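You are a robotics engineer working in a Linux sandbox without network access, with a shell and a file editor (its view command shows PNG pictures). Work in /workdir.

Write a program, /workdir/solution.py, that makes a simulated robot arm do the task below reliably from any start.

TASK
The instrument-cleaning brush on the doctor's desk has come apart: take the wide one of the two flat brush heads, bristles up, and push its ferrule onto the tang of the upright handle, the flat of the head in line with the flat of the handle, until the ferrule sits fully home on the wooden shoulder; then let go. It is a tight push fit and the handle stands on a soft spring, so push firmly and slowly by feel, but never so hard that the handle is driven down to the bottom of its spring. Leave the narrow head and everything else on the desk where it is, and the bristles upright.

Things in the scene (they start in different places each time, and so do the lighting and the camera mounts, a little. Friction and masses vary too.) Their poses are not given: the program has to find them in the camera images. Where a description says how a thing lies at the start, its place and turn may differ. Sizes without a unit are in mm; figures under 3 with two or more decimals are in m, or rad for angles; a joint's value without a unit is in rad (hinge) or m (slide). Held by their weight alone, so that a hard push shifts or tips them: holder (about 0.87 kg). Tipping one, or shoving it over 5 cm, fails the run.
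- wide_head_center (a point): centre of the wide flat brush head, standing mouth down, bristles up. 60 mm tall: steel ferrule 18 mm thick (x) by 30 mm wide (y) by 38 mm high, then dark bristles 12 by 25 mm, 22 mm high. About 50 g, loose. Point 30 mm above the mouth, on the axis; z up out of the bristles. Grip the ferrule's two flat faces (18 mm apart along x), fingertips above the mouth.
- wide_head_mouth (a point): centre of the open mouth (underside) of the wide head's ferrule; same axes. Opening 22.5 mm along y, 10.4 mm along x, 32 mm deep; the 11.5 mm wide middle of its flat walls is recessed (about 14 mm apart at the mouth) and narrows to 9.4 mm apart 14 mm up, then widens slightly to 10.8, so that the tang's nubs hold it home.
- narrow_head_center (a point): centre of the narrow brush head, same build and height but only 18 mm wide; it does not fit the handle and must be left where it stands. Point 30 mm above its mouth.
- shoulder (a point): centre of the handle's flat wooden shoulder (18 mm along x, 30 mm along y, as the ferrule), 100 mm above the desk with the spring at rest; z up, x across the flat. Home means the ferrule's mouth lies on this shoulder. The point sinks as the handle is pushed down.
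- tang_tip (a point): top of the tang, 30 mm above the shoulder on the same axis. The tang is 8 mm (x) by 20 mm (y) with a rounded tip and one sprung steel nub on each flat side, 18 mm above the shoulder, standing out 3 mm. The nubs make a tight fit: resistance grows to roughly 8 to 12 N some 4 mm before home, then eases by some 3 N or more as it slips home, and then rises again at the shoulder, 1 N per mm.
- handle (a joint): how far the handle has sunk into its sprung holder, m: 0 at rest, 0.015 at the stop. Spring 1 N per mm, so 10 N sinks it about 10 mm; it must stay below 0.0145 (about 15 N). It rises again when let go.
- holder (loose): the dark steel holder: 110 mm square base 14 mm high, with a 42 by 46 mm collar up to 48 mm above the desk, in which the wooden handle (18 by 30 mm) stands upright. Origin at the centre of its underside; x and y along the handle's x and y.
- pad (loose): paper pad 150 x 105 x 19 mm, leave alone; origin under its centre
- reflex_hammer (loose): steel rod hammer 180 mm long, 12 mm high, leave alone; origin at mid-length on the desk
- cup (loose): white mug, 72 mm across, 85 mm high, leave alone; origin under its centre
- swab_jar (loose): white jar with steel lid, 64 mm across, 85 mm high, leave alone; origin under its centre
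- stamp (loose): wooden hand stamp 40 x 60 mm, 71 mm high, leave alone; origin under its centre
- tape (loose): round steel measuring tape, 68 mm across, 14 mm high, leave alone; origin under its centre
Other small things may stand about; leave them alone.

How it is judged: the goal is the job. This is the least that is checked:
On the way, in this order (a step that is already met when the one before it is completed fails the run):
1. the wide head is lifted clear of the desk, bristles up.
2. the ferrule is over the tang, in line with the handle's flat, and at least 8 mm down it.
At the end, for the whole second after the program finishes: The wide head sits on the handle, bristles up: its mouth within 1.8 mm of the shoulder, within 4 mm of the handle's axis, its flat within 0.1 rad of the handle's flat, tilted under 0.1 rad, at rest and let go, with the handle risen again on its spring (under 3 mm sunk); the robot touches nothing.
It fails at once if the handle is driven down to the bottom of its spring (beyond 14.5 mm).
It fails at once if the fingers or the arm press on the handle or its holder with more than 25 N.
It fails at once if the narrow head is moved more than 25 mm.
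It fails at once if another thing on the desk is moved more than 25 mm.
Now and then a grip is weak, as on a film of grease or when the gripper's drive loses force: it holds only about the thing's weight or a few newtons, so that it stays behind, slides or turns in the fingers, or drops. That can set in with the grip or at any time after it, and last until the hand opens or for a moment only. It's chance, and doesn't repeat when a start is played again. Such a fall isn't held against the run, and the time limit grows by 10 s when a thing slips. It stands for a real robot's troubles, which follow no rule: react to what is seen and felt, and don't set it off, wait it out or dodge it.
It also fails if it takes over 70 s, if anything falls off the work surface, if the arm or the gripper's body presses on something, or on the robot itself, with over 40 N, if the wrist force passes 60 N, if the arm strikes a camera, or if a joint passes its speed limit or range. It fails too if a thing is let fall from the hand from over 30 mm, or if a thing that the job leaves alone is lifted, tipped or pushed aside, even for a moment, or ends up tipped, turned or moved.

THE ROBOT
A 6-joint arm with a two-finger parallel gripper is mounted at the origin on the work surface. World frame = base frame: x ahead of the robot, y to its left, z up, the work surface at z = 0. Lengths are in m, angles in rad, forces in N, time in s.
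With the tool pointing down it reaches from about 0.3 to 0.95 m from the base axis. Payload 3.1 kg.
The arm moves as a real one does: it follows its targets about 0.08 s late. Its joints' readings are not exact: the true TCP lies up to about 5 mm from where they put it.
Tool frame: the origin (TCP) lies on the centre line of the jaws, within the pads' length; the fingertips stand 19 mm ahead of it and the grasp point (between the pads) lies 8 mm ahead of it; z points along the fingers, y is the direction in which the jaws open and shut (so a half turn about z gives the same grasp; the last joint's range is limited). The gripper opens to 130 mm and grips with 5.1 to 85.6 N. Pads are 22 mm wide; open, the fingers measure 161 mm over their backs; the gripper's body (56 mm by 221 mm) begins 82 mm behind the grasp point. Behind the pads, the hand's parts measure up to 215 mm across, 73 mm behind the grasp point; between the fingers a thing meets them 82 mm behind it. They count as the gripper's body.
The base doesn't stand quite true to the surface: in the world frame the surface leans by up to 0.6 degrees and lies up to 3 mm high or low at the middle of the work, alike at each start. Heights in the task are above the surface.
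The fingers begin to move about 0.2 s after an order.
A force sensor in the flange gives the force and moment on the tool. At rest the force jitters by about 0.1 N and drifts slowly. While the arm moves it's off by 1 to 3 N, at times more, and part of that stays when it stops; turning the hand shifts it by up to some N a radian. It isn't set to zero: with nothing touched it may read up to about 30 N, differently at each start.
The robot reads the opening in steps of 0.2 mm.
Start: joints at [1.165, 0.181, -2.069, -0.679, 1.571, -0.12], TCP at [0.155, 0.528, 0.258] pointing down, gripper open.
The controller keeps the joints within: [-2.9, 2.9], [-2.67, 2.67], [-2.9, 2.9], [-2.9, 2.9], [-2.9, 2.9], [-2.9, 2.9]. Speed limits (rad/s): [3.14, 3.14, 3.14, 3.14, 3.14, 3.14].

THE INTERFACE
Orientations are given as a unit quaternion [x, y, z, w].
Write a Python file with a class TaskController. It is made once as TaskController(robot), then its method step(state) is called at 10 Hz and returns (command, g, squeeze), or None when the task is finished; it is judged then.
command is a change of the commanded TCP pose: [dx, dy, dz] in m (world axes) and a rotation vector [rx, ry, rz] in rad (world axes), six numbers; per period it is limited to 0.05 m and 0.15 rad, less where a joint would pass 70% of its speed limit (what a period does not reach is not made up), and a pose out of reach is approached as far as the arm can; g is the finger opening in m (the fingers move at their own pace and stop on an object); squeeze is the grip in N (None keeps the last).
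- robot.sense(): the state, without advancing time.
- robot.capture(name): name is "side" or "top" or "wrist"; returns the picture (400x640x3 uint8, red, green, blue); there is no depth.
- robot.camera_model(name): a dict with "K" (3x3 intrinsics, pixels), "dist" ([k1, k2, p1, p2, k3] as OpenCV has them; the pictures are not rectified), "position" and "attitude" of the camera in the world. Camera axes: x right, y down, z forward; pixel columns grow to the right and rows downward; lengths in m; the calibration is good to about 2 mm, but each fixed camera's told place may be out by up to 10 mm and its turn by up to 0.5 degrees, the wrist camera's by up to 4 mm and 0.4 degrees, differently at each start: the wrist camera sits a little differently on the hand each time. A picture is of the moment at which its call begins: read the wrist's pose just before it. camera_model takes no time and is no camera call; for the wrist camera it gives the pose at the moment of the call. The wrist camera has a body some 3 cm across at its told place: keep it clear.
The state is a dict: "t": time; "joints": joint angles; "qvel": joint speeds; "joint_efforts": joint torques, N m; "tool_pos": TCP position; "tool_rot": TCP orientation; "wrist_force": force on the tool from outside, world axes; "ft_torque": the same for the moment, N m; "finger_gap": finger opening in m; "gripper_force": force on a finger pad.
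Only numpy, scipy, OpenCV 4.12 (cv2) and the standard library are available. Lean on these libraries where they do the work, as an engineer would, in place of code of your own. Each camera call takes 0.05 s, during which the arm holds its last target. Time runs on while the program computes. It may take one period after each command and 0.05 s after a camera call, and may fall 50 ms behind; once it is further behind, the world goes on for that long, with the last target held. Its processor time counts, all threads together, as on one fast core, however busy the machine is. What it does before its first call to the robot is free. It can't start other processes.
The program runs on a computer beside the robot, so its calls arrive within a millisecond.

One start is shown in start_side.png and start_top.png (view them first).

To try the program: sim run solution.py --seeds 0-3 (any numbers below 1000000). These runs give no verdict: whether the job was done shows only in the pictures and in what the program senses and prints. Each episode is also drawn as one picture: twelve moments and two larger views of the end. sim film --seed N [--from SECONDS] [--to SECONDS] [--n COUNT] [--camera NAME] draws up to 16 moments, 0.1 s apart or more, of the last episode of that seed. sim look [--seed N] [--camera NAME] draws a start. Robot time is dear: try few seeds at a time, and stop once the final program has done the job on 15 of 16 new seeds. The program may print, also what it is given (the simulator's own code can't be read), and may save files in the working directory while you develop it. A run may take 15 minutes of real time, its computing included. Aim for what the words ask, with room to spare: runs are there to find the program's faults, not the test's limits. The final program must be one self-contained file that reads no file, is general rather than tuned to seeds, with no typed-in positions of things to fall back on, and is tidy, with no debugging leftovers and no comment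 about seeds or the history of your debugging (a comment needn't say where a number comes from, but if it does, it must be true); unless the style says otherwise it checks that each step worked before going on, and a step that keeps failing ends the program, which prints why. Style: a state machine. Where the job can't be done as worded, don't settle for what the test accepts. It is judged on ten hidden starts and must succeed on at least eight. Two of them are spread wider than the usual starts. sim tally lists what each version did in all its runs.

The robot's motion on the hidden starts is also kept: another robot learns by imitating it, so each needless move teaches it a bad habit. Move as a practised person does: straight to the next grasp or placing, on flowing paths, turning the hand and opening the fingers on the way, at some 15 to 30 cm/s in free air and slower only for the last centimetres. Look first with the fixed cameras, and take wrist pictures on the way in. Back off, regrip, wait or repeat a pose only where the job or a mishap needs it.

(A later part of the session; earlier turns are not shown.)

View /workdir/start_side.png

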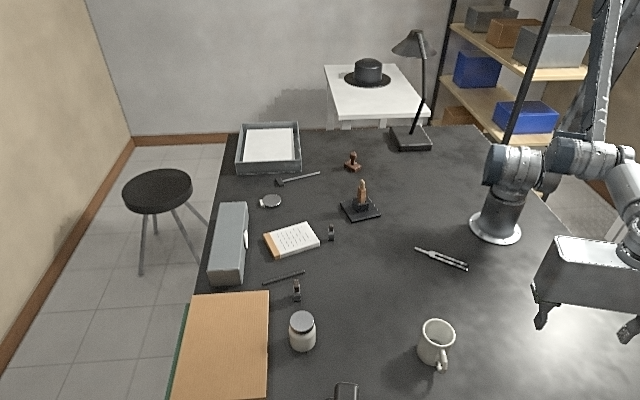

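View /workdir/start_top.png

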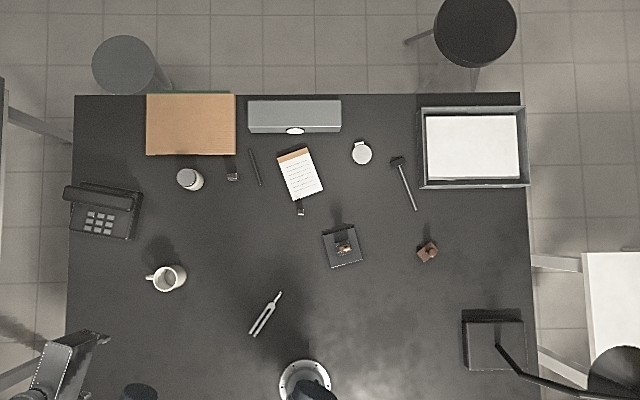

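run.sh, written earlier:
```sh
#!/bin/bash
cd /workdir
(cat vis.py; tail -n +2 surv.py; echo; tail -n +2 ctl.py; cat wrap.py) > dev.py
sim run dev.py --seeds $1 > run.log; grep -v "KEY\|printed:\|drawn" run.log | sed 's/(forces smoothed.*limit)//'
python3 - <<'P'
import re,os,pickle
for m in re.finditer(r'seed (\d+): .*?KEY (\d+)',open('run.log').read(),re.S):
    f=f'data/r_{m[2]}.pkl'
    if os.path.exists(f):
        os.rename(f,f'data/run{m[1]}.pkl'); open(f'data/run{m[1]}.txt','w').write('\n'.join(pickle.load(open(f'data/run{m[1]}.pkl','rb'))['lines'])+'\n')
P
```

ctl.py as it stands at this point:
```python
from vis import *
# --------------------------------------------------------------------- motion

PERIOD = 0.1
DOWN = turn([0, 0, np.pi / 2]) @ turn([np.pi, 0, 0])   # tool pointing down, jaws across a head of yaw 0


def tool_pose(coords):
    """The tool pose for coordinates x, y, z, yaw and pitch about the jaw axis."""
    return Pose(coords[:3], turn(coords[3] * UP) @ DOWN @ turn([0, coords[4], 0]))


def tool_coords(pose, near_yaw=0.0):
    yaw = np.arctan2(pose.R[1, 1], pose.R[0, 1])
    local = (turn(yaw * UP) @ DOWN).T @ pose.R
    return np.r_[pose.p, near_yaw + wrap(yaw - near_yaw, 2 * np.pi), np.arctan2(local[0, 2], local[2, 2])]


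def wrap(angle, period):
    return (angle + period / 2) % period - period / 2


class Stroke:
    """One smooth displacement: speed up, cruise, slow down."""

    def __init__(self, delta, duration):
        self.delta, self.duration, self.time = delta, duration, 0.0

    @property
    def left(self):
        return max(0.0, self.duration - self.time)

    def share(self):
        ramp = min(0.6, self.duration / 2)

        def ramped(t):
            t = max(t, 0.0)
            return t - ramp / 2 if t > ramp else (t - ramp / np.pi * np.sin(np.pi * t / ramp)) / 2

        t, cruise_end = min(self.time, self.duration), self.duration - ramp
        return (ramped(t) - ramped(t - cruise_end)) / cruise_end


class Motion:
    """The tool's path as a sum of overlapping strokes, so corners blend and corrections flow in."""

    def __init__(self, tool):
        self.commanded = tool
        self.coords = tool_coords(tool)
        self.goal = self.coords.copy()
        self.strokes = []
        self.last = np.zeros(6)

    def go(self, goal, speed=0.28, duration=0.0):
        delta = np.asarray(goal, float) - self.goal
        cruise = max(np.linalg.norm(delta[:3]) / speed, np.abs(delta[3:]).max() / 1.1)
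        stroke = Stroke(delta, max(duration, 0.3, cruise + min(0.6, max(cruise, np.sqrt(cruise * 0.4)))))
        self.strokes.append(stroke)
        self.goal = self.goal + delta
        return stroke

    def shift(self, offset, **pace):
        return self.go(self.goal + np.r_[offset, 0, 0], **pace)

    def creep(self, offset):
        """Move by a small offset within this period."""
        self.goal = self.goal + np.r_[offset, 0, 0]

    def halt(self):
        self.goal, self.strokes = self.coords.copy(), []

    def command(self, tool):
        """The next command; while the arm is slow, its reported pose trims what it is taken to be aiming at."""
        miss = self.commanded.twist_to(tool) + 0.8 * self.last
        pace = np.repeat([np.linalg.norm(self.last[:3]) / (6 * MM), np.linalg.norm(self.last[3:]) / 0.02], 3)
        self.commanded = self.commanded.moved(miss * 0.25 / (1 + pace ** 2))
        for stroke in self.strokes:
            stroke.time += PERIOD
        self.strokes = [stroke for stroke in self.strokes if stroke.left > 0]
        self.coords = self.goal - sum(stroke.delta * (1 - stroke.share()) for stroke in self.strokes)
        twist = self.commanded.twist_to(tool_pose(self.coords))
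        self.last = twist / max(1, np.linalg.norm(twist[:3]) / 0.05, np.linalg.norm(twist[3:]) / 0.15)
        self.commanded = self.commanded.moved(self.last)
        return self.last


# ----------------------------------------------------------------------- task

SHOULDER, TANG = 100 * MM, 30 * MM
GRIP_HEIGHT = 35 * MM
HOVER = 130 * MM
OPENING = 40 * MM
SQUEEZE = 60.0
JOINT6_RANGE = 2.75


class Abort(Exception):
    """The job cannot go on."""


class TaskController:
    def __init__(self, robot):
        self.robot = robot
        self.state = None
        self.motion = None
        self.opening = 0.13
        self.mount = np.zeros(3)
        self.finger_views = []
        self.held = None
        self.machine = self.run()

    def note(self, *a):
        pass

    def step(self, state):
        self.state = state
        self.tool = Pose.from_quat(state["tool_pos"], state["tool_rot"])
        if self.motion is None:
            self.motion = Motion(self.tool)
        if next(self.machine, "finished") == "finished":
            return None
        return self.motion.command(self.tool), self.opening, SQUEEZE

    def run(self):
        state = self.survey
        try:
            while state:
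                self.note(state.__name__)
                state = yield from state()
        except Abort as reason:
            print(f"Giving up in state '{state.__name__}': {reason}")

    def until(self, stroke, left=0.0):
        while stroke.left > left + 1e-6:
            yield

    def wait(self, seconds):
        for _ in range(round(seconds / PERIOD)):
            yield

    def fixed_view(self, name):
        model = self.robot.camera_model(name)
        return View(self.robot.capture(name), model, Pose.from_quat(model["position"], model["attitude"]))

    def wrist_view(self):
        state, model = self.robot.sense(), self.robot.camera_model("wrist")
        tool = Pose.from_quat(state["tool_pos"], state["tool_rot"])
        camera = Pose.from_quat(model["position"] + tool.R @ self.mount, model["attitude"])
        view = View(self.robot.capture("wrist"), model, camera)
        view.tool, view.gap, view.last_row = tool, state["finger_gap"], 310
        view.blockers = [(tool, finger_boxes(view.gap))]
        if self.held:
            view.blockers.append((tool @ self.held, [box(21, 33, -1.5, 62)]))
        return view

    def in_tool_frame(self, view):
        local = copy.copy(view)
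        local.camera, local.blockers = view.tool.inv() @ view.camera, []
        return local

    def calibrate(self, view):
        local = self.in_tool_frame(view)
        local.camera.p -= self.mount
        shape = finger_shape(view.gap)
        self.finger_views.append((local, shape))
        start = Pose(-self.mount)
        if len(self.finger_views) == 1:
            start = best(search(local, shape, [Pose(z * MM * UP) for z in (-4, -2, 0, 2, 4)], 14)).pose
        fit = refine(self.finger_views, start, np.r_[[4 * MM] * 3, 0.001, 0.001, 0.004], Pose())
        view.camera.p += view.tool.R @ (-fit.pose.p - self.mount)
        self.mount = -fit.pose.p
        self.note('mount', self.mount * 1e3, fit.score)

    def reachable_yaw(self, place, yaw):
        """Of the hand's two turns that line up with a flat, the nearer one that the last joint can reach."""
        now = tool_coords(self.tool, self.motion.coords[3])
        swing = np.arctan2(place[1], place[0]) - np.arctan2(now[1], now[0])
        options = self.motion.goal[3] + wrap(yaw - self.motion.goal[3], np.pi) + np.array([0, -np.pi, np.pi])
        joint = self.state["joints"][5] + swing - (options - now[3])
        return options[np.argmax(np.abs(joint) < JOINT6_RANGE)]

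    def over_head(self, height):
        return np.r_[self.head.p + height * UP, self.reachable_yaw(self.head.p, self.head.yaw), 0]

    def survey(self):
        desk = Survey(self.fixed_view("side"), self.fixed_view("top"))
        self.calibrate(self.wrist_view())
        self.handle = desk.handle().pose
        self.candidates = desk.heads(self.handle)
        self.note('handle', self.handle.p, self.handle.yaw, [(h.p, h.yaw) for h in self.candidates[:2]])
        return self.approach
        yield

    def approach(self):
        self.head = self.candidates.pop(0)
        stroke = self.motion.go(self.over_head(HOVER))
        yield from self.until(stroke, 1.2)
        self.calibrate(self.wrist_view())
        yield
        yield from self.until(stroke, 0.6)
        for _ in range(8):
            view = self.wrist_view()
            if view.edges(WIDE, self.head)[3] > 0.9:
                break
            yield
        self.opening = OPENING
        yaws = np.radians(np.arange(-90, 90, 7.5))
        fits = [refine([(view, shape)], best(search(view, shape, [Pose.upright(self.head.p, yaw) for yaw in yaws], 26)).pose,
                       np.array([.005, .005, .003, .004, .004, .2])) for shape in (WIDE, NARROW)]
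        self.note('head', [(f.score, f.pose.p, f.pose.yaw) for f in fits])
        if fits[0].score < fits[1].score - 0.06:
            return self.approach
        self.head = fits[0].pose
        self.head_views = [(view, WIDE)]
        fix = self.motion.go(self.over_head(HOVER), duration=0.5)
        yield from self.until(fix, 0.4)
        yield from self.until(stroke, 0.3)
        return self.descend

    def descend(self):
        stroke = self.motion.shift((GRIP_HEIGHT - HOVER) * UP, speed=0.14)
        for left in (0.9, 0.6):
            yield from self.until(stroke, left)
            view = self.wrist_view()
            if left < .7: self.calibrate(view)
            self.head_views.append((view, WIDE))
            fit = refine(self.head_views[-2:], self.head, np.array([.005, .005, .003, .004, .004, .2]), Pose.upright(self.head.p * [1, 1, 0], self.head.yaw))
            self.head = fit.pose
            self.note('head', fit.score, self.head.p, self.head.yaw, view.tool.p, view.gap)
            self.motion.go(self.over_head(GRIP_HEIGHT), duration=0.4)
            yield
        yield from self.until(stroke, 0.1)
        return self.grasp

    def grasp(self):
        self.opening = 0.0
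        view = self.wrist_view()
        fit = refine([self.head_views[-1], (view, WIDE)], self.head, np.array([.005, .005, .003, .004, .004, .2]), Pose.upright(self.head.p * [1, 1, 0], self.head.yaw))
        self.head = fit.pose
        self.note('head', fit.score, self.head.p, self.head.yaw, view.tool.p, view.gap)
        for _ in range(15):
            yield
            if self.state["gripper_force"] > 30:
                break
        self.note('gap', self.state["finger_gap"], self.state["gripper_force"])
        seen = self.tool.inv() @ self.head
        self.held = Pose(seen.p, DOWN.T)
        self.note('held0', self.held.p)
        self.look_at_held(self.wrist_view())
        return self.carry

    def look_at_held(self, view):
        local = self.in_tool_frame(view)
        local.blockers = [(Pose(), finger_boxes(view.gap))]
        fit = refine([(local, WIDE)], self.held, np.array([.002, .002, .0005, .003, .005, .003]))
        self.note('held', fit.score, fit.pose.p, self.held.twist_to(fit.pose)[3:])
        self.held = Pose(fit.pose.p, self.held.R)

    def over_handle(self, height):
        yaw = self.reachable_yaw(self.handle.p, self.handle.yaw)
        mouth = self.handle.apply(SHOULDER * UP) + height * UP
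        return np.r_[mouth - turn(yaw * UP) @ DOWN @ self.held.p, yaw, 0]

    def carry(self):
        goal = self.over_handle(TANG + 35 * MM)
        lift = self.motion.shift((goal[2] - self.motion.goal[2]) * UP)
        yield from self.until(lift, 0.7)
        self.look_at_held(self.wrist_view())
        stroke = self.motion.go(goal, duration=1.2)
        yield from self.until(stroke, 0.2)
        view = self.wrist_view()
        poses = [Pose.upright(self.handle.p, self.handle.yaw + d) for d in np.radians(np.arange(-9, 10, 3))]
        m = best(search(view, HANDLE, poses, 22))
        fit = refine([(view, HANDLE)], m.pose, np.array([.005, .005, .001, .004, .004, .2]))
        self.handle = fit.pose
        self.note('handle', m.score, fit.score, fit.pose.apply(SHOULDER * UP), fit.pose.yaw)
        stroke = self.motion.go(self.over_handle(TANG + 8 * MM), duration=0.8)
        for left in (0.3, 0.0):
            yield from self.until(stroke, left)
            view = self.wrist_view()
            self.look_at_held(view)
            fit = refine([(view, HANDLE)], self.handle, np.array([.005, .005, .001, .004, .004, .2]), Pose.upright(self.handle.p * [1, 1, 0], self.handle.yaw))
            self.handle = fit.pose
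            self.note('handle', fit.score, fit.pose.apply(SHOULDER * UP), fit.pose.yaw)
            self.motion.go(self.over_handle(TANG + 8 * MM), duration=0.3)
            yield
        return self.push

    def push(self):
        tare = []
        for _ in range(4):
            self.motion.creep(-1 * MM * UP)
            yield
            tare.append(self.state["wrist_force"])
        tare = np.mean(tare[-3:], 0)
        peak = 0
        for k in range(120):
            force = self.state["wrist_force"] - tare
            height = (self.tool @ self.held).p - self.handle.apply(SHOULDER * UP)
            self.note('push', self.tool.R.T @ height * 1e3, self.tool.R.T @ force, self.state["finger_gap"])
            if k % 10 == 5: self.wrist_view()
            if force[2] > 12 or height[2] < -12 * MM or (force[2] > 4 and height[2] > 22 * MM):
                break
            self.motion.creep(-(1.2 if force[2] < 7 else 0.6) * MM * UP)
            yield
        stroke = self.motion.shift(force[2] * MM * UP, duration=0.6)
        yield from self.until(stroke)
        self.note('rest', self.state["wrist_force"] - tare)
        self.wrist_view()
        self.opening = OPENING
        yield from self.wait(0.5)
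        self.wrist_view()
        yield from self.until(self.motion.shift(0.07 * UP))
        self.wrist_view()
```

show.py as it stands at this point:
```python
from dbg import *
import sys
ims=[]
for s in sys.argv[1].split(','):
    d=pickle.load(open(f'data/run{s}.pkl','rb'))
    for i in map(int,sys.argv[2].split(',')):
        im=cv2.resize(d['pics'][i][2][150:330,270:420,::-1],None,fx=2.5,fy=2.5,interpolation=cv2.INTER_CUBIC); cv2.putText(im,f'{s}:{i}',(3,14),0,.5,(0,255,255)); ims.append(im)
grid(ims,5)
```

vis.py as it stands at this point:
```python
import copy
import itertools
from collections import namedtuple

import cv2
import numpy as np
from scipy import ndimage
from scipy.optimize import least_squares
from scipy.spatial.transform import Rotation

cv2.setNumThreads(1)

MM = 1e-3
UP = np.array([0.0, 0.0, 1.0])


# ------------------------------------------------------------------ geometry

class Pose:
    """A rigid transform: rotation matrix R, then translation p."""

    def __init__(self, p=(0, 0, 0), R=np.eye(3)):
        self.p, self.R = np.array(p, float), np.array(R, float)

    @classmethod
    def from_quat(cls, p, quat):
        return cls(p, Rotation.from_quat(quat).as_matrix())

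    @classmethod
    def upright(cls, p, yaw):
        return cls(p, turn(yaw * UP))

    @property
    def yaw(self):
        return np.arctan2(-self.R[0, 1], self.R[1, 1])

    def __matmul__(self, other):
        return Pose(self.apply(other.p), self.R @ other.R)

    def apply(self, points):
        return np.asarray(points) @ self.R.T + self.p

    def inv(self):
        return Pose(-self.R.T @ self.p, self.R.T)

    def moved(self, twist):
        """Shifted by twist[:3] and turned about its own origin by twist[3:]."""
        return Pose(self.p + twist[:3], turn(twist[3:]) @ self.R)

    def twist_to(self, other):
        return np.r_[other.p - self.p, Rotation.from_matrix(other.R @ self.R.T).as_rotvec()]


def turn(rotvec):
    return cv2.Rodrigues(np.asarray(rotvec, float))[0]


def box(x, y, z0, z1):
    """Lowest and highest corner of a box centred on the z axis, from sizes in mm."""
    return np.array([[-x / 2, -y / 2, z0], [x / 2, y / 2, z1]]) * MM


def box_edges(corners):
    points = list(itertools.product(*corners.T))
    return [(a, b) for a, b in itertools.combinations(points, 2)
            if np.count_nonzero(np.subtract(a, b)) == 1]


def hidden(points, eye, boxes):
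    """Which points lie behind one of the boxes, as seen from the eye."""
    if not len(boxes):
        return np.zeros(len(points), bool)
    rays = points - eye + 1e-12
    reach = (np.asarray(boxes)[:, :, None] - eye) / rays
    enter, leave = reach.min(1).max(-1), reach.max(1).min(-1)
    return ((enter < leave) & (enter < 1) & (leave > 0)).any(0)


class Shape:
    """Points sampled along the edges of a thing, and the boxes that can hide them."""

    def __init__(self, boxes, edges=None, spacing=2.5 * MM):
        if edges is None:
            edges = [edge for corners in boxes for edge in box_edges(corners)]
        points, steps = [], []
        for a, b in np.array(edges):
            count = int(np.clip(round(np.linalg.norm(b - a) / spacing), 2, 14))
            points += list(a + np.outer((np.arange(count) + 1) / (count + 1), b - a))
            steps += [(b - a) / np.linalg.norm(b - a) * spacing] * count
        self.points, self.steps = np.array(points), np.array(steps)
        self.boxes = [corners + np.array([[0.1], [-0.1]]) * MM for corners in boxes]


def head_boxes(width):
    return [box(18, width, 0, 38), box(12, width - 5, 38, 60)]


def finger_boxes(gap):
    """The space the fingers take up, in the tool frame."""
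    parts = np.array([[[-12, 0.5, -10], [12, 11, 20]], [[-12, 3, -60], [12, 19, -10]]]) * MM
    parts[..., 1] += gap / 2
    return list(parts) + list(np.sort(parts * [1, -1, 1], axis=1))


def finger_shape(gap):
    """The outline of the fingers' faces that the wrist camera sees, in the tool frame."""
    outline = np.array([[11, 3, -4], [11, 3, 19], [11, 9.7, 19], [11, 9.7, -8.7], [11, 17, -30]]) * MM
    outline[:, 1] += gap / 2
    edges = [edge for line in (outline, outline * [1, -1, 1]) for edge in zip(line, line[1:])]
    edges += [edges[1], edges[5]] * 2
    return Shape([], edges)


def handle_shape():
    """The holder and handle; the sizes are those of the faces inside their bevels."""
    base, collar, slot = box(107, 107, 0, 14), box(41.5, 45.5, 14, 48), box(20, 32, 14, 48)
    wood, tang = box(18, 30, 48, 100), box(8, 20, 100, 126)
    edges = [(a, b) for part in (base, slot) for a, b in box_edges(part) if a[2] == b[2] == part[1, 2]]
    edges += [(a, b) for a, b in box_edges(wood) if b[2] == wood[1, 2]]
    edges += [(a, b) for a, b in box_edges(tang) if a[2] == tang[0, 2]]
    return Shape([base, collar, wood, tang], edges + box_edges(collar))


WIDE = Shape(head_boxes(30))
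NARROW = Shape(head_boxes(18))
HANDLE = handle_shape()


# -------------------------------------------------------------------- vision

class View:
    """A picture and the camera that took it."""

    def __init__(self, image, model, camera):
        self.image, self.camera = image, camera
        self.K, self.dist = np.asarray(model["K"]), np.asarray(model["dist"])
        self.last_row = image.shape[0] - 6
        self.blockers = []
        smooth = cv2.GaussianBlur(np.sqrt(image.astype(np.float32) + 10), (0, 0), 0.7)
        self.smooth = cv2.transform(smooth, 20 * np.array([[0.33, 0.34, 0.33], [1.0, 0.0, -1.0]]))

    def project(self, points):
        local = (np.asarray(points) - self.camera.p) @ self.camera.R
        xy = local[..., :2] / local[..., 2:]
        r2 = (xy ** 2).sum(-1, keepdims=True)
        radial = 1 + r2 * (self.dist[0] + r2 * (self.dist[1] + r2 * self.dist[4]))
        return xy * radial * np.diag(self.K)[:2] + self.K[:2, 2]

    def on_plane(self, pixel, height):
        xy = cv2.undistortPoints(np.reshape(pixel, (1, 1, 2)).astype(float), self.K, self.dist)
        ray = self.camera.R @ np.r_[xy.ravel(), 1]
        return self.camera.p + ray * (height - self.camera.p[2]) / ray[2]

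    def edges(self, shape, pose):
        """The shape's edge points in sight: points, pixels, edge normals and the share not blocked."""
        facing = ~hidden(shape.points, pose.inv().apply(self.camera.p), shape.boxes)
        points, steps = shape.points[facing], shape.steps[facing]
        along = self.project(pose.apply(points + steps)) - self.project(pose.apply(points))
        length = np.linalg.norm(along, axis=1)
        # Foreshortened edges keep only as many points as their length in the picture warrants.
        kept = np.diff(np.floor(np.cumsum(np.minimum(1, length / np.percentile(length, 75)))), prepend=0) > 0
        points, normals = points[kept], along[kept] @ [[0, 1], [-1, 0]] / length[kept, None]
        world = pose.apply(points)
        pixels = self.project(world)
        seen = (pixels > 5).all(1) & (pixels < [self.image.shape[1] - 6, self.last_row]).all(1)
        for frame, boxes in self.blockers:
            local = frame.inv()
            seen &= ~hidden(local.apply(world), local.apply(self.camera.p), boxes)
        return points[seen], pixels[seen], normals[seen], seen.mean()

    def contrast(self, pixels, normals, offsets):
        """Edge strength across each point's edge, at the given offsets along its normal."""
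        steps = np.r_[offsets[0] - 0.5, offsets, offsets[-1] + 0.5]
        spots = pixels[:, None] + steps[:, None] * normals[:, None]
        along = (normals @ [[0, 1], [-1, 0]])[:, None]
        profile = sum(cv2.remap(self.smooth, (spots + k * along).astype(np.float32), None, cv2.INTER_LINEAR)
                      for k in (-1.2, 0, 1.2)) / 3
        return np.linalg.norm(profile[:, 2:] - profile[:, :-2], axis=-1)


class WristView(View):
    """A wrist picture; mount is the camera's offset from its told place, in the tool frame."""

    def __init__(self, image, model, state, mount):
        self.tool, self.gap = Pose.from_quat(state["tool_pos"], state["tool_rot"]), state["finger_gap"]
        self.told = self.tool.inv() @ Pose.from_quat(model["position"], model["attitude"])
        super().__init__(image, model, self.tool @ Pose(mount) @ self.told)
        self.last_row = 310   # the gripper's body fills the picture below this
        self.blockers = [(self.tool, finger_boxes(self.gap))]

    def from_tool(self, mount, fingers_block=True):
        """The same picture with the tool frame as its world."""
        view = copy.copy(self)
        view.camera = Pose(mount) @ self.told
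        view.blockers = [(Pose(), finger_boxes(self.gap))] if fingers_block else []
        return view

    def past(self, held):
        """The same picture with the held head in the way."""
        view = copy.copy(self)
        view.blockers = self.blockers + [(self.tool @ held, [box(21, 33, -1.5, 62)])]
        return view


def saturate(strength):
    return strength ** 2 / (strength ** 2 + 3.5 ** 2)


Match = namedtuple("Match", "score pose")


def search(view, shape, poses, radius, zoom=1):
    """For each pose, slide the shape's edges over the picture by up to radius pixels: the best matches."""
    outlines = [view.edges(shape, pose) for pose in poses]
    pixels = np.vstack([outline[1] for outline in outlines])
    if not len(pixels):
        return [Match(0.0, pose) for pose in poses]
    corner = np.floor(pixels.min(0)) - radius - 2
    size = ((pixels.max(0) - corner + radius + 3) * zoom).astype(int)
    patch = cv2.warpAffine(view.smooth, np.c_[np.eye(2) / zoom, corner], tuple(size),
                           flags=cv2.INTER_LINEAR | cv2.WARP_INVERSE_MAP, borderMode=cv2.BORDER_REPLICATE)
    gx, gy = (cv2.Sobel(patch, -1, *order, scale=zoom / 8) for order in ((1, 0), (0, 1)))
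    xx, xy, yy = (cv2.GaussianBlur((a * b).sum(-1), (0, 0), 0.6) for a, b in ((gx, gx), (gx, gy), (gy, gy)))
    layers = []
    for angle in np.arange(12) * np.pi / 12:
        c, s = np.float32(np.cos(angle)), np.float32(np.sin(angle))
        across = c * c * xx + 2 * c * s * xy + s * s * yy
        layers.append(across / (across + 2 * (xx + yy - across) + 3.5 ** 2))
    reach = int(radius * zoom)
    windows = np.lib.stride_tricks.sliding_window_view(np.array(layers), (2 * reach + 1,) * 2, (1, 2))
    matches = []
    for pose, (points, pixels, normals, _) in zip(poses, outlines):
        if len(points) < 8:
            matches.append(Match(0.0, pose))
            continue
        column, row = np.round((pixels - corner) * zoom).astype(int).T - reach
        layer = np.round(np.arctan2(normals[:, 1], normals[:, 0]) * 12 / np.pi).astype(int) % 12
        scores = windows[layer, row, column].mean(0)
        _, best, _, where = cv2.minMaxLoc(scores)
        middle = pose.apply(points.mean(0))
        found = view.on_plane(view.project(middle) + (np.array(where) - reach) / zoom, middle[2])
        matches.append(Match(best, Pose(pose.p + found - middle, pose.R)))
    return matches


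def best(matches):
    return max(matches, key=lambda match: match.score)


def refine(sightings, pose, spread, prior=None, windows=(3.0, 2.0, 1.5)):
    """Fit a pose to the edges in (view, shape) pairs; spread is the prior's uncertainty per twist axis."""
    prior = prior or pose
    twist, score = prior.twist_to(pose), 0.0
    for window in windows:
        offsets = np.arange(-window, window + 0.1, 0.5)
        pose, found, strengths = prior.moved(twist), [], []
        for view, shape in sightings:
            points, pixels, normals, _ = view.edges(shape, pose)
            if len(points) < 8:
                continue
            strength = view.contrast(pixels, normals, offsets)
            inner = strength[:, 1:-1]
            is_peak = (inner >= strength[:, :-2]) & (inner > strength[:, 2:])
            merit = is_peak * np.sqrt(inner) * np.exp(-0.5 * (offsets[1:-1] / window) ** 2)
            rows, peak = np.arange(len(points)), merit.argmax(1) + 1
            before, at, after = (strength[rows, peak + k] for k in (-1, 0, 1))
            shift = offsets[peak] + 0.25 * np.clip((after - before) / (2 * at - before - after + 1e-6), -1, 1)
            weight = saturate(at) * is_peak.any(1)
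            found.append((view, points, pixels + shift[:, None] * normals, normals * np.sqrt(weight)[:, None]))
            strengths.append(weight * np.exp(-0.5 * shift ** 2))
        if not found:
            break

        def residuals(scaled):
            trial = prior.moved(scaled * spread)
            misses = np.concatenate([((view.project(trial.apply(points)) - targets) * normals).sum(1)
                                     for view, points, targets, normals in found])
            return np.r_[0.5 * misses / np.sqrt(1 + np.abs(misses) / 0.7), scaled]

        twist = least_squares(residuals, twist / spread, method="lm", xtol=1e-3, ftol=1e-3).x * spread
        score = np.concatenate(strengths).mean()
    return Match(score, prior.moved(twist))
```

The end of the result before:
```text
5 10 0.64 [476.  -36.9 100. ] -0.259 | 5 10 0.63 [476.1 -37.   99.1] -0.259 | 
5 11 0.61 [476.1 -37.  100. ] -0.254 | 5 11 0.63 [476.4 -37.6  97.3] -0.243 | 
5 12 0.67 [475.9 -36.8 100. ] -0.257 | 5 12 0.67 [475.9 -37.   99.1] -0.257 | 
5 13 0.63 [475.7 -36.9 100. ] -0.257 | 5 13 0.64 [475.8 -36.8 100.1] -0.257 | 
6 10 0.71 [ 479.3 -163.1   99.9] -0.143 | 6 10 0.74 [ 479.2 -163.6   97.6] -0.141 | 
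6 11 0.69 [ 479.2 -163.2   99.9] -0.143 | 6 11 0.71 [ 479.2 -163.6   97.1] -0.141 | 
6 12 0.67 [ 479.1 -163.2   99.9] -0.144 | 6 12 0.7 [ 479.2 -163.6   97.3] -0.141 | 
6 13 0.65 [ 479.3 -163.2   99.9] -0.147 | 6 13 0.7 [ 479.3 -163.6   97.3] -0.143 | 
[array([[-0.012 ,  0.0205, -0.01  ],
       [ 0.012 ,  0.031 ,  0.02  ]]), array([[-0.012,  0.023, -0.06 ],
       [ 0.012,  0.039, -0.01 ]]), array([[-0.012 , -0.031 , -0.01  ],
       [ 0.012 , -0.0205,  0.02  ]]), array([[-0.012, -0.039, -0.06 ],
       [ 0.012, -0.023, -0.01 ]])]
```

```bash
cd /workdir; python3 - <<'E'
s=open('ctl.py').read()
i=s.index('# ----------------------------------------------------------------------- task')
head=s[:i]
head=head.replace('''    def halt(self):
        self.goal, self.strokes = self.coords.copy(), []
''','''    def brake(self):
        """Drop what is planned and slow to a stop."""
        stroke = Stroke(self.pace * 2, 4 * PERIOD)
        stroke.time = 2 * PERIOD
        self.goal, self.strokes = self.coords + self.pace, [stroke]
        return stroke

    @property
    def left(self):
        return max((stroke.left for stroke in self.strokes), default=0.0)
''').replace('''        self.coords = self.goal - sum(stroke.delta * (1 - stroke.share()) for stroke in self.strokes)
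''','''        coords = self.goal - sum(stroke.delta * (1 - stroke.share()) for stroke in self.strokes)
        self.coords, self.pace = coords, coords - self.coords
''').replace('''        self.strokes = []
        self.last''','''        self.strokes = []
        self.pace = np.zeros(5)
        self.last''').replace("if stroke.left > 0]","if stroke.left > 1e-6]")
open('ctl.py','w').write(head+'''# ----------------------------------------------------------------------- task

SHOULDER, TANG = 100 * MM, 30 * MM
SPRING = 1000.0            # N/m
GRIP_HEIGHT = 35 * MM      # TCP above the mouth: the pads then cover the top 22 mm of the ferrule
HOVER = 95 * MM            # above the grip, with the fingertips clear of the cup and the jar
CLEARANCE = 11 * MM        # between each open finger and the ferrule
SQUEEZE = 60.0
PUSH_LIMIT = 13.0
JOINT6_RANGE = 2.75
HEAD_SPREAD = np.array([5 * MM, 5 * MM, 2 * MM, 0.004, 0.004, 0.2])
HANDLE_SPREAD = np.array([5 * MM, 5 * MM, 1 * MM, 0.004, 0.004, 0.2])
HELD_SPREAD = np.array([2 * MM, 2 * MM, 0.5 * MM, 0.003, 0.005, 0.003])
SLIPPED_SPREAD = np.array([4 * MM, 1 * MM, 4 * MM, 0.003, 0.06, 0.003])
GOOD_FIT = 0.45


def grip(pitch=0.0):
    """The head's pose in the tool frame, for a grip on its flats with the hand pitched about the jaw axis."""
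    return (tool_pose([0, 0, GRIP_HEIGHT - 8 * MM, 0, pitch]) @ Pose([0, 0, -8 * MM])).inv()


def half_turned(pose):
    return pose @ Pose.upright((0, 0, 0), np.pi)


def last_joint(tool):
    """The angle of the arm's last joint at a tool pose."""
    wrist = tool.apply([0, 0, -0.3])
    bearing = np.arctan2(wrist[1], wrist[0]) - np.arcsin(0.06 / np.hypot(*wrist[:2]))
    axis = tool.R.T @ [-np.sin(bearing), np.cos(bearing), 0]
    return wrap(-np.pi / 2 - np.arctan2(axis[1], axis[0]), 2 * np.pi)


class Abort(Exception):
    """The job cannot go on."""


class TaskController:
    """A state machine. Each state is a generator that yields once per period and returns the next state."""

    def __init__(self, robot):
        self.robot = robot
        self.state = self.tool = self.motion = None
        self.opening = 0.13
        self.mount = np.zeros(3)
        self.finger_views = []
        self.candidates = []
        self.handle = self.head = self.held = None
        self.width = 18 * MM
        self.aim = np.zeros(3)
        self.mishaps = Counter()
        self.machine = self.run()

    def note(self, *a):
        pass

    def step(self, state):
        self.state = state
        self.tool = Pose.from_quat(state["tool_pos"], state["tool_rot"])
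        self.motion = self.motion or Motion(self.tool)
        if next(self.machine, "finished") == "finished":
            return None
        return self.motion.command(self.tool), self.opening, SQUEEZE

    def run(self):
        state = self.survey
        try:
            while state:
                self.note('STATE', state.__name__)
                state = yield from state()
        except Abort as reason:
            print(f"Giving up in state '{state.__name__}': {reason}")

    def mishap(self, what, allowed=3):
        print(f"{self.state['t']:.1f} s: {what}")
        self.mishaps[what] += 1
        if self.mishaps[what] > allowed:
            raise Abort(f"{what} ({self.mishaps[what]} times)")

    # Helpers

    @staticmethod
    def until(stroke, left=0.0):
        while stroke.left > left + 1e-6:
            yield

    def holding(self):
        return abs(self.state["finger_gap"] - self.width) < 1.5 * MM

    def while_holding(self, stroke, left=0.0):
        while stroke.left > left + 1e-6 and self.holding():
            yield
        return self.holding()

    def open_fingers(self):
        self.opening = self.width + 2 * CLEARANCE
        for _ in range(10):
            yield
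            if self.state["finger_gap"] > self.width + CLEARANCE:
                return
        raise Abort("the fingers do not open")

    def fixed_view(self, name):
        model = self.robot.camera_model(name)
        return View(self.robot.capture(name), model, Pose.from_quat(model["position"], model["attitude"]))

    def wrist_view(self, calibrate=False):
        """A wrist picture; the fingers in it can serve to find where the camera really sits."""
        state, model = self.robot.sense(), self.robot.camera_model("wrist")
        view = WristView(self.robot.capture("wrist"), model, state, self.mount)
        if calibrate:
            local, shape = view.from_tool(np.zeros(3), fingers_block=False), finger_shape(view.gap)
            start = Pose(-self.mount)
            if not self.finger_views:
                start = best(search(local, shape, [Pose(z * MM * UP) for z in range(-4, 5, 2)], 14)).pose
            self.finger_views = self.finger_views[-2:] + [(local, shape)]
            fit = refine(self.finger_views, start, np.r_[[4 * MM] * 3, 0.001, 0.001, 0.004], Pose())
            self.mount = -fit.pose.p
            view.camera = view.tool @ Pose(self.mount) @ view.told
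            self.note('mount', self.mount * 1e3, fit.score)
        return view

    def coords_for(self, tool):
        """Path coordinates of a tool pose, turning the way that keeps the last joint within its range."""
        now = tool_pose(self.motion.goal)
        coords = tool_coords(tool, self.motion.goal[3])
        winding = last_joint(tool) - last_joint(now) + coords[3] - self.motion.goal[3]
        coords[3] -= 2 * np.pi * np.round(winding / (2 * np.pi))
        return coords

    def nearer_turn(self, pose, held):
        """A thing looks the same half turned: the version that takes less turning of the hand."""
        def effort(option):
            tool = option @ held.inv()
            return abs(last_joint(tool)) > JOINT6_RANGE, abs(self.coords_for(tool)[3] - self.motion.goal[3])
        return min(pose, half_turned(pose), key=effort)

    def go_to_head(self, height, **pace):
        return self.motion.go(self.coords_for(Pose(height * UP) @ self.head @ self.held.inv()), **pace)

    def above_handle(self, height):
        return self.coords_for(self.handle @ Pose(self.aim + (SHOULDER + height) * UP) @ self.held.inv())

    def mouth_height(self):
        """Of the held head above the shoulder's place of rest."""
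        return (self.tool @ self.held).p[2] - self.handle.p[2] - SHOULDER

    def plan_grip(self):
        """Grip from straight above, unless the gripper's body would then meet the handle."""
        self.head = self.nearer_turn(self.head, grip())
        column = self.handle.apply(np.outer([0.09, 0.11, 0.13], UP))
        for pitch in (0, 0.2, -0.2, 0.35, -0.35, 0.5, -0.5):
            self.held = grip(pitch)
            x, y, z = (self.held @ self.head.inv()).apply(column).T
            if not np.any((np.abs(x) < 0.048) & (np.abs(y) < 0.130) & (z < -0.055)):
                return
        raise Abort("the head stands too close to the handle to be gripped")

    def head_slipped(self, view):
        """Update the head's pose in the hand from a picture, and tell whether it has slipped."""
        local = view.from_tool(self.mount)
        steady = refine([(local, WIDE)], self.held, HELD_SPREAD)
        trials = [self.held @ Pose(slide * MM * UP) for slide in range(-18, 19, 3)]
        trials += [Pose(R=turn([0, pitch, 0])) @ trial for trial in trials[2::4]
                   for pitch in (-0.5, -0.35, -0.2, -0.1, 0.1, 0.2, 0.35, 0.5)]
        start = best(search(local, WIDE, trials, 5)).pose
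        moved = refine([(local, WIDE)], start, SLIPPED_SPREAD)
        change = steady.pose.twist_to(moved.pose)
        self.note('held', steady.score, steady.pose.p * 1e3, moved.score, change[:3] * 1e3, change[4])
        if moved.score > steady.score + 0.08 and (np.linalg.norm(change[:3]) > 2.5 * MM or abs(change[4]) > 0.05):
            self.held = moved.pose
            return True
        self.held = Pose(steady.pose.p, self.held.R)
        return False

    def locate_handle(self, view, radius=0):
        view, start = view.past(self.held), Pose.upright(self.handle.p, self.handle.yaw)
        if radius:
            turns = [start @ Pose.upright((0, 0, 0), yaw) for yaw in np.radians(np.arange(-9, 10, 3))]
            start = best(search(view, HANDLE, turns, radius)).pose
        fit = refine([(view, HANDLE)], start, HANDLE_SPREAD, Pose.upright(start.p * [1, 1, 0], start.yaw))
        self.note('handle', fit.score, fit.pose.apply(SHOULDER * UP) * 1e3, fit.pose.yaw)
        if fit.score > GOOD_FIT:
            self.handle = Pose.upright(fit.pose.apply(SHOULDER * UP) - SHOULDER * UP, fit.pose.yaw)
        return fit.score > GOOD_FIT

    # States

    def survey(self):
        """Find the handle and the likeliest heads with the fixed cameras."""
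        while True:
            desk = Survey(self.fixed_view("side"), self.fixed_view("top"))
            handle = desk.handle()
            if handle and handle.score > GOOD_FIT:
                break
            self.mishap("the handle is not seen")
            yield
        self.handle, self.candidates = handle.pose, desk.heads(handle.pose)
        self.note('handle', self.handle.p, self.handle.yaw, [(h.p, h.yaw) for h in self.candidates[:2]])
        self.wrist_view(calibrate=True)
        return self.approach

    def approach(self):
        """Fly to the next candidate and check on the way in that it is the wide head."""
        if not self.candidates:
            raise Abort("the wide head is not found")
        self.head = self.candidates.pop(0)
        self.plan_grip()
        stroke = self.go_to_head(HOVER)
        yield from self.until(stroke, 0.8)
        self.opening = self.width + 2 * CLEARANCE
        yield from self.until(stroke, 0.6)
        view = self.wrist_view()
        while stroke.left > 0 and view.edges(WIDE, self.head)[3] < 0.9:
            yield
            view = self.wrist_view()
        poses = [Pose.upright(self.head.p, yaw) for yaw in np.radians(np.arange(-90, 90, 7.5))]
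        wide, narrow = (refine([(view, shape)], best(search(view, shape, poses, 26)).pose, HEAD_SPREAD)
                        for shape in (WIDE, NARROW))
        self.note('head', [(f.score, f.pose.p, f.pose.yaw) for f in (wide, narrow)])
        if wide.score < max(GOOD_FIT, narrow.score - 0.09):
            self.mishap("this is not the wide head", allowed=4)
            return self.approach
        self.head = wide.pose
        self.plan_grip()
        yield from self.until(self.go_to_head(HOVER, duration=0.5), 0.4)
        yield from self.until(stroke, 0.3)
        return self.descend

    def refine_head(self, view):
        prior = Pose.upright(self.head.p * [1, 1, 0], self.head.yaw)
        fit = refine([(view, WIDE)], self.head, HEAD_SPREAD, prior)
        self.note('head', fit.score, fit.pose.p * 1e3, fit.pose.yaw, view.tool.p * 1e3, view.gap)
        if fit.score > GOOD_FIT:
            self.head = Pose.upright(fit.pose.p, fit.pose.yaw)
        return fit.score > GOOD_FIT

    def descend(self):
        """Lower the fingers about the head, correcting from wrist pictures."""
        stroke = self.go_to_head(0, speed=0.2)
        for left in (0.65, 0.45):
            yield from self.until(stroke, left)
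            self.refine_head(self.wrist_view(calibrate=left < 0.5))
            self.go_to_head(0, duration=0.4)
            yield
        yield from self.until(self.motion, 0.1)
        return self.grasp

    def grasp(self):
        """Close on the ferrule and measure how it sits in the hand."""
        self.opening = 0.0
        self.refine_head(self.wrist_view())
        for _ in range(15):
            yield
            if self.state["gripper_force"] > 3 and self.holding():
                break
        else:
            self.mishap("the fingers missed the ferrule")
            return self.recover
        self.note('gap', self.state["finger_gap"], self.state["gripper_force"])
        self.held = Pose((self.tool.inv() @ self.head).p, self.held.R)
        self.note('held0', self.held.p * 1e3)
        yield
        return self.carry

    def carry(self):
        """Lift the head and bring it over the tang in one arc."""
        self.handle = self.nearer_turn(self.handle, self.held)
        goal = self.above_handle(TANG + 30 * MM)
        lift = self.motion.shift((goal[2] - self.motion.goal[2]) * UP)
        if not (yield from self.while_holding(lift, lift.duration - 0.4)):
            return self.recover
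        self.head_slipped(self.wrist_view())
        stroke = self.motion.go(self.above_handle(TANG + 30 * MM), duration=1.1)
        if not (yield from self.while_holding(stroke, 0.3)):
            return self.recover
        return self.align

    def align(self):
        """Line the mouth up with the tang from pictures that show both."""
        while not self.locate_handle(self.wrist_view(), radius=22):
            self.mishap("the wrist camera does not see the handle", allowed=6)
            yield
        stroke = self.motion.go(self.above_handle(TANG + 8 * MM), duration=0.8)
        if not (yield from self.while_holding(stroke, 0.4)):
            return self.recover
        view = self.wrist_view()
        self.head_slipped(view)
        self.locate_handle(view)
        self.motion.go(self.above_handle(TANG + 8 * MM), duration=0.4)
        if not (yield from self.while_holding(self.motion, 0.1)):
            return self.recover
        return self.push

    def push(self):
        """Push by feel: over the nubs' peak, through the easing, and on until the shoulder answers."""
        readings = []
        for _ in range(4):
            self.motion.creep(-1.5 * MM * UP)
            yield
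            readings.append(self.state["wrist_force"])
        tare = np.mean(readings[1:], 0)
        force, peak, valley = np.zeros(3), 0.0, None
        for period in itertools.count():
            force = 0.3 * force + 0.7 * (self.state["wrist_force"] - tare)
            load = force[2]
            gap = self.mouth_height() + load / SPRING
            self.note('push', self.handle.inv().apply((self.tool @ self.held).p) * 1e3 - [0, 0, 100], self.handle.R.T @ force, gap * 1e3, self.state["finger_gap"], self.state["gripper_force"])
            peak = max(peak, load)
            if valley is not None or (peak > 5 and load < peak - 2):
                valley = min(load, valley or load)
            if period % 8 == 3 and self.head_slipped(self.wrist_view()):
                self.note('SLIP')
            if load > PUSH_LIMIT or (valley is not None and load > valley + 2.5) or gap < -5 * MM or (load > 3 and gap > 24 * MM):
                break
            sideways = force[:2] - force[:2].clip(-0.7, 0.7)
            speed = np.interp(load, [1, 6, 9, 12], [0.018, 0.012, 0.008, 0.004])
            self.motion.creep(np.r_[0.06 * MM * sideways, -speed * PERIOD])
            yield
        self.head_slipped(self.wrist_view())
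        stroke = self.motion.shift(load / SPRING * UP, duration=0.6)
        yield from self.until(stroke)
        self.note('rest', self.handle.R.T @ (self.state["wrist_force"] - tare))
        yield from self.open_fingers()
        self.wrist_view()
        yield from self.until(self.motion.shift(0.07 * UP))
        self.wrist_view()

    def recover(self):
        self.mishap("lost")
        yield from self.until(self.motion.brake())
        for _ in range(3):
            self.wrist_view(); self.fixed_view('side'); self.fixed_view('top')
            for _ in range(3): yield
''')
E
sed -i 's/from collections import namedtuple/from collections import Counter, namedtuple/' vis.py
python3 - <<'E'
from ctl import *
import pickle
for s in (5,6):
  d=pickle.load(open(f'data/run{s}.pkl','rb'))
  for st,_,_ in d['trace'][:70:14]: print(round(st['joints'][5],3),round(last_joint(Pose.from_quat(st['tool_pos'],st['tool_rot'])),3), st['joints'][0]-np.arctan2(*st['tool_pos'][1::-1]),np.hypot(*st['tool_pos'][:2]))
E
```

```text
-0.12 -0.109 -0.11979864899026471 0.5494453529589198
-0.419 -0.405 -0.1601920100210834 0.41269767905684634
-0.58 -0.567 -0.1533743522199073 0.4327664163672912
-0.559 -0.545 -0.15487706560650236 0.42863692761115696
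-1.551 -1.538 -0.14068923403376465 0.4736316109269987
-0.12 -0.109 -0.11979604185204273 0.5494441542668247
-0.693 -0.679 -0.14339070123748 0.4581445525336888
-1.46 -1.448 -0.11962502956329417 0.5461977891948353
-1.46 -1.449 -0.12057833861883245 0.5473737642871956
-1.716 -1.704 -0.13144217582608386 0.5030000480309195
```

```bash
cd /workdir; sed -i 's/np.arcsin(0.06 \//np.arcsin(0.066 \//' ctl.py; ./run.sh 0-3; for s in 0 1 2 3; do echo == $s; grep -v push data/run$s.txt; done; grep push data/run0.txt
```

```text
seed 0: ran (14.37 s, 0.17 s of it while the program computed)
  peaks : {'wrist_N': 11.9, 'joint_speed': 0.26}
seed 1: ran (10.61 s, 0.16 s of it while the program computed)
  peaks : {'wrist_N': 11.95, 'joint_speed': 0.51}
seed 2: ran (13.62 s, 0.17 s of it while the program computed)
  peaks : {'wrist_N': 10.24, 'joint_speed': 0.26}
seed 3: ran (10.52 s, 0.17 s of it while the program computed)
  peaks : {'wrist_N': 14.34, 'joint_speed': 0.43}
4 run
== 0
0.00 [-1] STATE survey
0.00 [1] handle [ 0.5522 -0.0861 -0.    ] -0.5236 (([0.5895 0.2645 0.    ] -1.0472) ([0.5494 0.0818 0.    ] 0.5236))
0.00 [2] mount [ 1.1777 -1.5978  1.3183] 0.8970
0.00 [2] STATE approach
2.22 [3] head ((0.7297 [0.588  0.2656 0.0002] -0.9283) (0.6007 [0.5913 0.2682 0.0002] -0.9261))
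2.57 [3] STATE descend
2.87 [4] head 0.7170 [587.5567 264.9832   0.3548] -0.9322 [588.2122 265.865  123.8672] 0.0400
3.12 [5] mount [ 1.1093 -1.5477  1.5499] 0.8836
3.12 [5] head 0.6210 [587.6463 264.8217   0.4762] -0.9290 [588.2458 267.5834  94.0985] 0.0400
3.57 [5] STATE grasp
3.57 [6] head 0.7091 [587.6212 264.5546   0.1746] -0.9329 [586.417  266.9129  38.6276] 0.0400
4.02 [6] gap 0.0178 59.9913
4.02 [6] held0 [ 0.0586  0.1178 36.1509]
4.12 [6] STATE carry
4.52 [7] held 0.6058 [-0.0245  0.0507 36.1638] 0.6267 [ 2.0388 -0.4636 -6.6458] -0.0076
6.17 [7] STATE align
6.17 [8] handle 0.6676 [550.6108 -91.9115 100.    ] -0.5760
6.62 [9] held 0.5741 [-0.2345  0.421  36.1266] 0.6204 [-10.7323  -0.0459 -13.8626] -0.3741
6.62 [9] handle 0.6378 [550.8764 -91.9566  99.9165] -0.5736
7.67 [10] held 0.5994 [-0.2026  0.4622 36.084 ] 0.5706 [-15.1679   0.4715  -3.2617] -0.3821
8.52 [11] held 0.6028 [-0.1997  0.4352 36.0443] 0.6376 [ 1.2156 -0.1774 -3.2785] -0.0002
9.37 [12] held 0.6076 [-0.216   0.4808 36.0088] 0.6644 [ 2.5169 -1.0738 -7.8111] -0.0135
10.22 [13] held 0.5852 [-0.1551  0.4426 35.9815] 0.6278 [ 1.2088 -0.1806 -3.1423] 0.0030
11.07 [14] held 0.6255 [-0.213   0.3714 35.9476] 0.6314 [ 1.1832 -0.1382 -3.0995] -0.0008
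11.42 [15] held 0.5748 [-0.306   0.4521 35.9015] 0.6299 [ 1.3368 -0.093  -3.0558] 0.0015
12.07 [15] rest [4.6775 4.969  2.5351]
== 1
0.00 [-1] STATE survey
0.00 [1] handle [ 0.4259 -0.0893 -0.    ] 0.5236 (([ 0.5971  0.2218 -0.    ] -0.5236) ([ 0.535   0.0819 -0.    ] -0.0000))
0.00 [2] mount [0.0687 2.2874 1.6569] 0.7058
0.00 [2] STATE approach
2.31 [3] head ((0.5957 [0.6017 0.222  0.    ] -0.6310) (0.5622 [0.6052 0.2268 0.0002] -0.6268))
2.66 [3] STATE descend
2.96 [4] head 0.7521 [601.0011 221.6408   0.4058] -0.6248 [601.363  222.64   123.4318] 0.0400
3.21 [5] mount [0.1622 2.207  1.5628] 0.6155
3.21 [5] head 0.7486 [601.1481 221.7602   0.5106] -0.6179 [601.8611 224.4061  93.9467] 0.0400
3.66 [5] STATE grasp
3.66 [6] head 0.7029 [601.5724 221.7633   0.5043] -0.6182 [600.1546 223.7828  38.707 ] 0.0400
4.11 [6] gap 0.0178 59.9583
4.11 [6] held0 [ 0.5655  0.2197 35.8889]
4.21 [6] STATE carry
4.61 [7] held 0.6526 [ 0.5002  0.092  35.9016] 0.7583 [-10.5605  -1.0419 -14.7113] -0.3834
6.26 [7] STATE align
6.26 [8] handle 0.5003 [432.3859 -96.9041 100.    ] 0.5760
6.71 [9] held 0.8312 [-9.5489 -0.8131 21.2178] 0.6626 [  7.3422  -1.7201 -17.8355] -0.0154
6.71 [9] handle 0.5188 [432.2098 -96.7884  99.9348] 0.5813
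7.66 [10] held 0.7638 [-9.5303 -0.7476 21.2226] 0.7266 [  4.6692  -0.0771 -10.6316] -0.0125
8.31 [10] rest [ 6.2742 -5.873   2.8593]
== 2
0.00 [-1] STATE survey
0.00 [1] handle [ 0.6334 -0.1141  0.    ] -0.5236 (([0.5157 0.272  0.    ] -0.5236) ([0.5378 0.0778 0.    ] -0.5236))
0.00 [2] mount [ 1.9348 -0.888   0.1044] 0.9197
0.00 [2] STATE approach
2.02 [3] head ((0.5557 [ 0.5063  0.2667 -0.0001] -0.4923) (0.5543 [ 0.5095  0.2718 -0.0001] 1.1031))
2.37 [3] STATE descend
2.67 [4] head 0.4976 [505.964  267.2113   0.0101] -0.5565 [507.5425 268.0149 124.3563] 0.0400
2.92 [5] mount [ 1.902  -0.923  -0.1239] 0.9057
2.92 [5] head 0.5056 [505.6204 267.3855   0.1122] -0.5426 [505.7176 269.6334  93.1863] 0.0400
3.37 [5] STATE grasp
3.37 [6] head 0.4927 [505.3606 267.5433   0.152 ] -0.5333 [505.2143 267.3927  37.9963] 0.0400
3.82 [6] gap 0.0178 59.9935
3.82 [6] held0 [-0.1766  0.2174 35.7853]
3.92 [6] STATE carry
4.32 [7] held 0.6702 [-0.0442  0.282  35.7774] 0.7068 [0.0782 0.1063 0.6348] 0.0082
6.17 [7] STATE align
6.17 [8] handle 0.7254 [ 623.6525 -122.4661  100.3742] -0.4864
6.62 [9] held 0.6333 [ 0.4395  0.3783 35.8089] 0.6689 [-0.8271  0.2698  3.2398] 0.0084
6.62 [9] handle 0.7513 [ 622.9916 -122.1331  100.2078] -0.4848
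7.67 [10] held 0.6121 [ 0.567   0.5066 35.8201] 0.7709 [ 2.2676 -1.2402 -5.9693] 0.0026
7.67 [10] SLIP
8.52 [11] held 0.7690 [ 2.8199 -0.7129 29.844 ] 0.7595 [ 0.0591 -0.0105 -0.1968] -0.0005
9.37 [12] held 0.6993 [ 2.8952 -0.9016 29.8344] 0.5729 [-2.2927  1.4108  6.6613] 0.0057
10.22 [13] held 0.7776 [ 2.9585 -0.7535 29.8032] 0.8047 [ 0.4154 -0.0339 -0.2465] 0.0069
10.67 [14] held 0.7259 [ 2.9557 -0.7714 29.7933] 0.7378 [0.0034 0.0406 0.2798] 0.0031
11.32 [14] rest [5.5827 1.3078 3.8145]
== 3
0.00 [-1] STATE survey
0.00 [1] handle [ 0.4295 -0.115   0.    ] 0.1047 (([0.5038 0.2498 0.    ] 1.0472) ([0.4833 0.0491 0.    ] -0.2618))
0.00 [2] mount [-1.1179 -0.4413  2.018 ] 0.9112
0.00 [2] STATE approach
2.32 [5] head ((0.7945 [ 0.5055  0.2585 -0.0001] 1.1209) (0.7391 [ 0.5081  0.2572 -0.0001] -0.4565))
2.47 [5] STATE descend
2.77 [6] head 0.6601 [505.4758 258.3925   0.2225] 1.1293 [505.2441 255.5763 123.3909] 0.0400
3.02 [7] mount [-1.1202 -0.4326  2.0449] 0.7378
3.02 [7] head 0.7415 [505.6167 258.3858   0.2684] 1.1245 [506.415  260.3411  94.0221] 0.0400
3.47 [7] STATE grasp
3.47 [8] head 0.6497 [505.1837 259.0589   0.477 ] 1.1277 [505.938  258.0883  38.6391] 0.0400
3.92 [8] gap 0.0178 59.9979
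3.92 [8] held0 [ 0.0777  0.2704 35.6085]
4.02 [8] STATE carry
4.42 [9] held 0.5655 [ 0.1605  0.1337 35.6257] 0.7444 [ -6.7348  -1.0261 -12.8811] -0.3465
6.17 [9] STATE align
6.17 [10] handle 0.8692 [ 432.4757 -112.8155  100.    ] 0.1047
6.62 [11] held 0.6444 [-6.6307 -0.8277 22.7477] 0.6371 [-2.5585  0.5482  7.5084] 0.0040
6.62 [11] handle 0.6099 [ 432.3619 -112.8786   99.9348] 0.1108
7.57 [12] held 0.6702 [-6.6201 -0.8289 22.7409] 0.6522 [-5.5892  1.3571 10.8948] -0.0209
8.22 [12] rest [ 3.0036 -3.0326  2.3265]
6.97 [9] STATE push
7.37 [9] push [ 0.0542 -0.1521 33.0992] [ 0.0984 -0.0765 -0.1447] 32.9545 0.0178 59.9916
7.47 [9] push [ 0.0874 -0.2097 31.5227] [ 0.5087 -0.3009 -0.185 ] 31.3377 0.0178 59.9915
7.57 [9] push [ 0.0648 -0.2493 29.7155] [ 0.4124 -0.0167 -0.0351] 29.6804 0.0178 59.9912
7.67 [9] push [ 0.06   -0.2515 27.9269] [ 0.266   0.1159 -0.4906] 27.4364 0.0178 59.9914
7.82 [10] push [ 0.1958 -0.1536 26.2094] [ 0.3431  0.2184 -0.0434] 26.1660 0.0178 59.9917
7.92 [10] push [ 0.2002 -0.2093 24.5103] [0.1515 0.4701 0.1277] 24.6380 0.0178 59.9912
8.02 [10] push [ 0.2164 -0.403  22.6846] [ 0.4798 -0.1866  0.3113] 22.9958 0.0178 59.9914
8.12 [10] push [ 0.2261 -0.5945 20.8414] [ 0.3276 -0.1206  0.2307] 21.0721 0.0178 59.9912
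8.22 [10] push [ 0.3227 -0.4671 19.1569] [ 0.3727 -0.4516  0.8507] 20.0075 0.0178 59.9916
8.32 [10] push [ 0.6194 -0.3801 17.611 ] [ 0.8613 -0.2052  1.3361] 18.9471 0.0178 59.9913
8.42 [10] push [ 0.8743 -0.766  15.872 ] [ 1.3381 -0.0371  1.4143] 17.2863 0.0178 59.9913
8.52 [10] push [ 1.0482 -1.4134 14.0055] [ 1.9979 -0.7007  1.3855] 15.3910 0.0178 59.9923
8.67 [11] push [ 0.8777 -0.7894 12.3168] [ 2.8911 -1.5372  1.8633] 14.1801 0.0178 59.9930
8.77 [11] push [ 0.7601 -0.1841 10.751 ] [ 3.9661 -1.4035  2.5445] 13.2956 0.0178 59.9938
8.87 [11] push [0.6956 0.2306 9.1058] [ 4.2942 -1.6238  3.3641] 12.4699 0.0178 59.9939
8.97 [11] push [0.6603 0.4826 7.4682] [ 4.6055 -1.9734  4.7371] 12.2054 0.0178 59.9939
9.07 [11] push [0.6469 0.6193 5.9015] [ 4.8279 -1.8555  5.4628] 11.3643 0.0178 59.9955
9.17 [11] push [0.7469 0.7087 4.5498] [ 4.6119 -1.2369  6.3926] 10.9424 0.0178 59.9943
9.27 [11] push [0.841  0.7758 3.2941] [ 4.3015 -0.8882  7.5042] 10.7983 0.0178 59.9933
9.37 [11] push [0.9182 0.7962 2.1391] [ 4.1068 -0.7865  7.584 ] 9.7231 0.0178 59.9929
9.52 [12] push [1.0554 0.7989 1.091 ] [ 3.2265 -1.4544  8.0946] 9.1856 0.0178 59.9926
9.62 [12] push [1.1403 0.8119 0.1486] [ 2.7985 -1.5882  8.9518] 9.1004 0.0178 59.9917
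9.72 [12] push [ 1.2421  0.762  -0.7695] [ 2.191  -1.294   9.2599] 8.4905 0.0178 59.9910
9.82 [12] push [ 1.3093  0.7226 -1.6282] [ 1.9375 -0.431   9.5635] 7.9353 0.0178 59.9918
9.92 [12] push [ 1.4087  0.7251 -2.3616] [ 1.2839 -0.2229 10.5058] 8.1442 0.0178 59.9915
10.02 [12] push [ 1.446   0.726  -3.0731] [ 0.599  -0.5862 10.8261] 7.7530 0.0178 59.9915
10.12 [12] push [ 1.4265  0.7159 -3.7526] [ 1.0027 -0.0441 10.663 ] 6.9104 0.0178 59.9917
10.22 [12] push [ 1.4963  0.7279 -4.3046] [ 0.5384 -0.2743 10.9645] 6.6599 0.0178 59.9915
10.37 [13] push [ 1.4595  0.788  -4.9084] [ 0.2904 -0.4506 11.0916] 6.1831 0.0178 59.9914
10.47 [13] push [ 1.4632  0.7711 -5.4554] [ 0.4343  0.3055 10.9753] 5.5199 0.0178 59.9900
10.57 [13] push [ 1.4106  0.733  -6.061 ] [ 0.5273 -0.2135 10.5763] 4.5153 0.0178 59.9917
10.67 [13] push [ 1.3705  0.6916 -6.6829] [ 1.0592  0.1198 10.0213] 3.3384 0.0178 59.9937
10.77 [13] push [ 1.1791  0.5399 -7.6031] [1.3673 0.3345 8.3341] 0.7310 0.0178 59.9914
10.87 [13] push [ 1.2442  0.4809 -8.3503] [1.0939 0.419  8.3987] 0.0484 0.0178 59.9929
10.97 [13] push [ 1.2777  0.485  -9.0953] [0.5213 0.3564 8.75  ] -0.3452 0.0178 59.9923
11.07 [13] push [ 1.3102  0.4903 -9.879 ] [-0.0633  0.4454  9.1486] -0.7303 0.0178 59.9921
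11.22 [14] push [  1.2734   0.4086 -10.6137] [-1.2587  0.5949  9.2676] -1.3461 0.0178 59.9916
11.32 [14] push [  1.3039   0.3996 -11.2854] [-1.8491  0.5861 10.1586] -1.1269 0.0178 59.9913
11.42 [14] push [  1.3326   0.3908 -11.949 ] [-2.2198  0.802  10.9849] -0.9641 0.0178 59.9918
```

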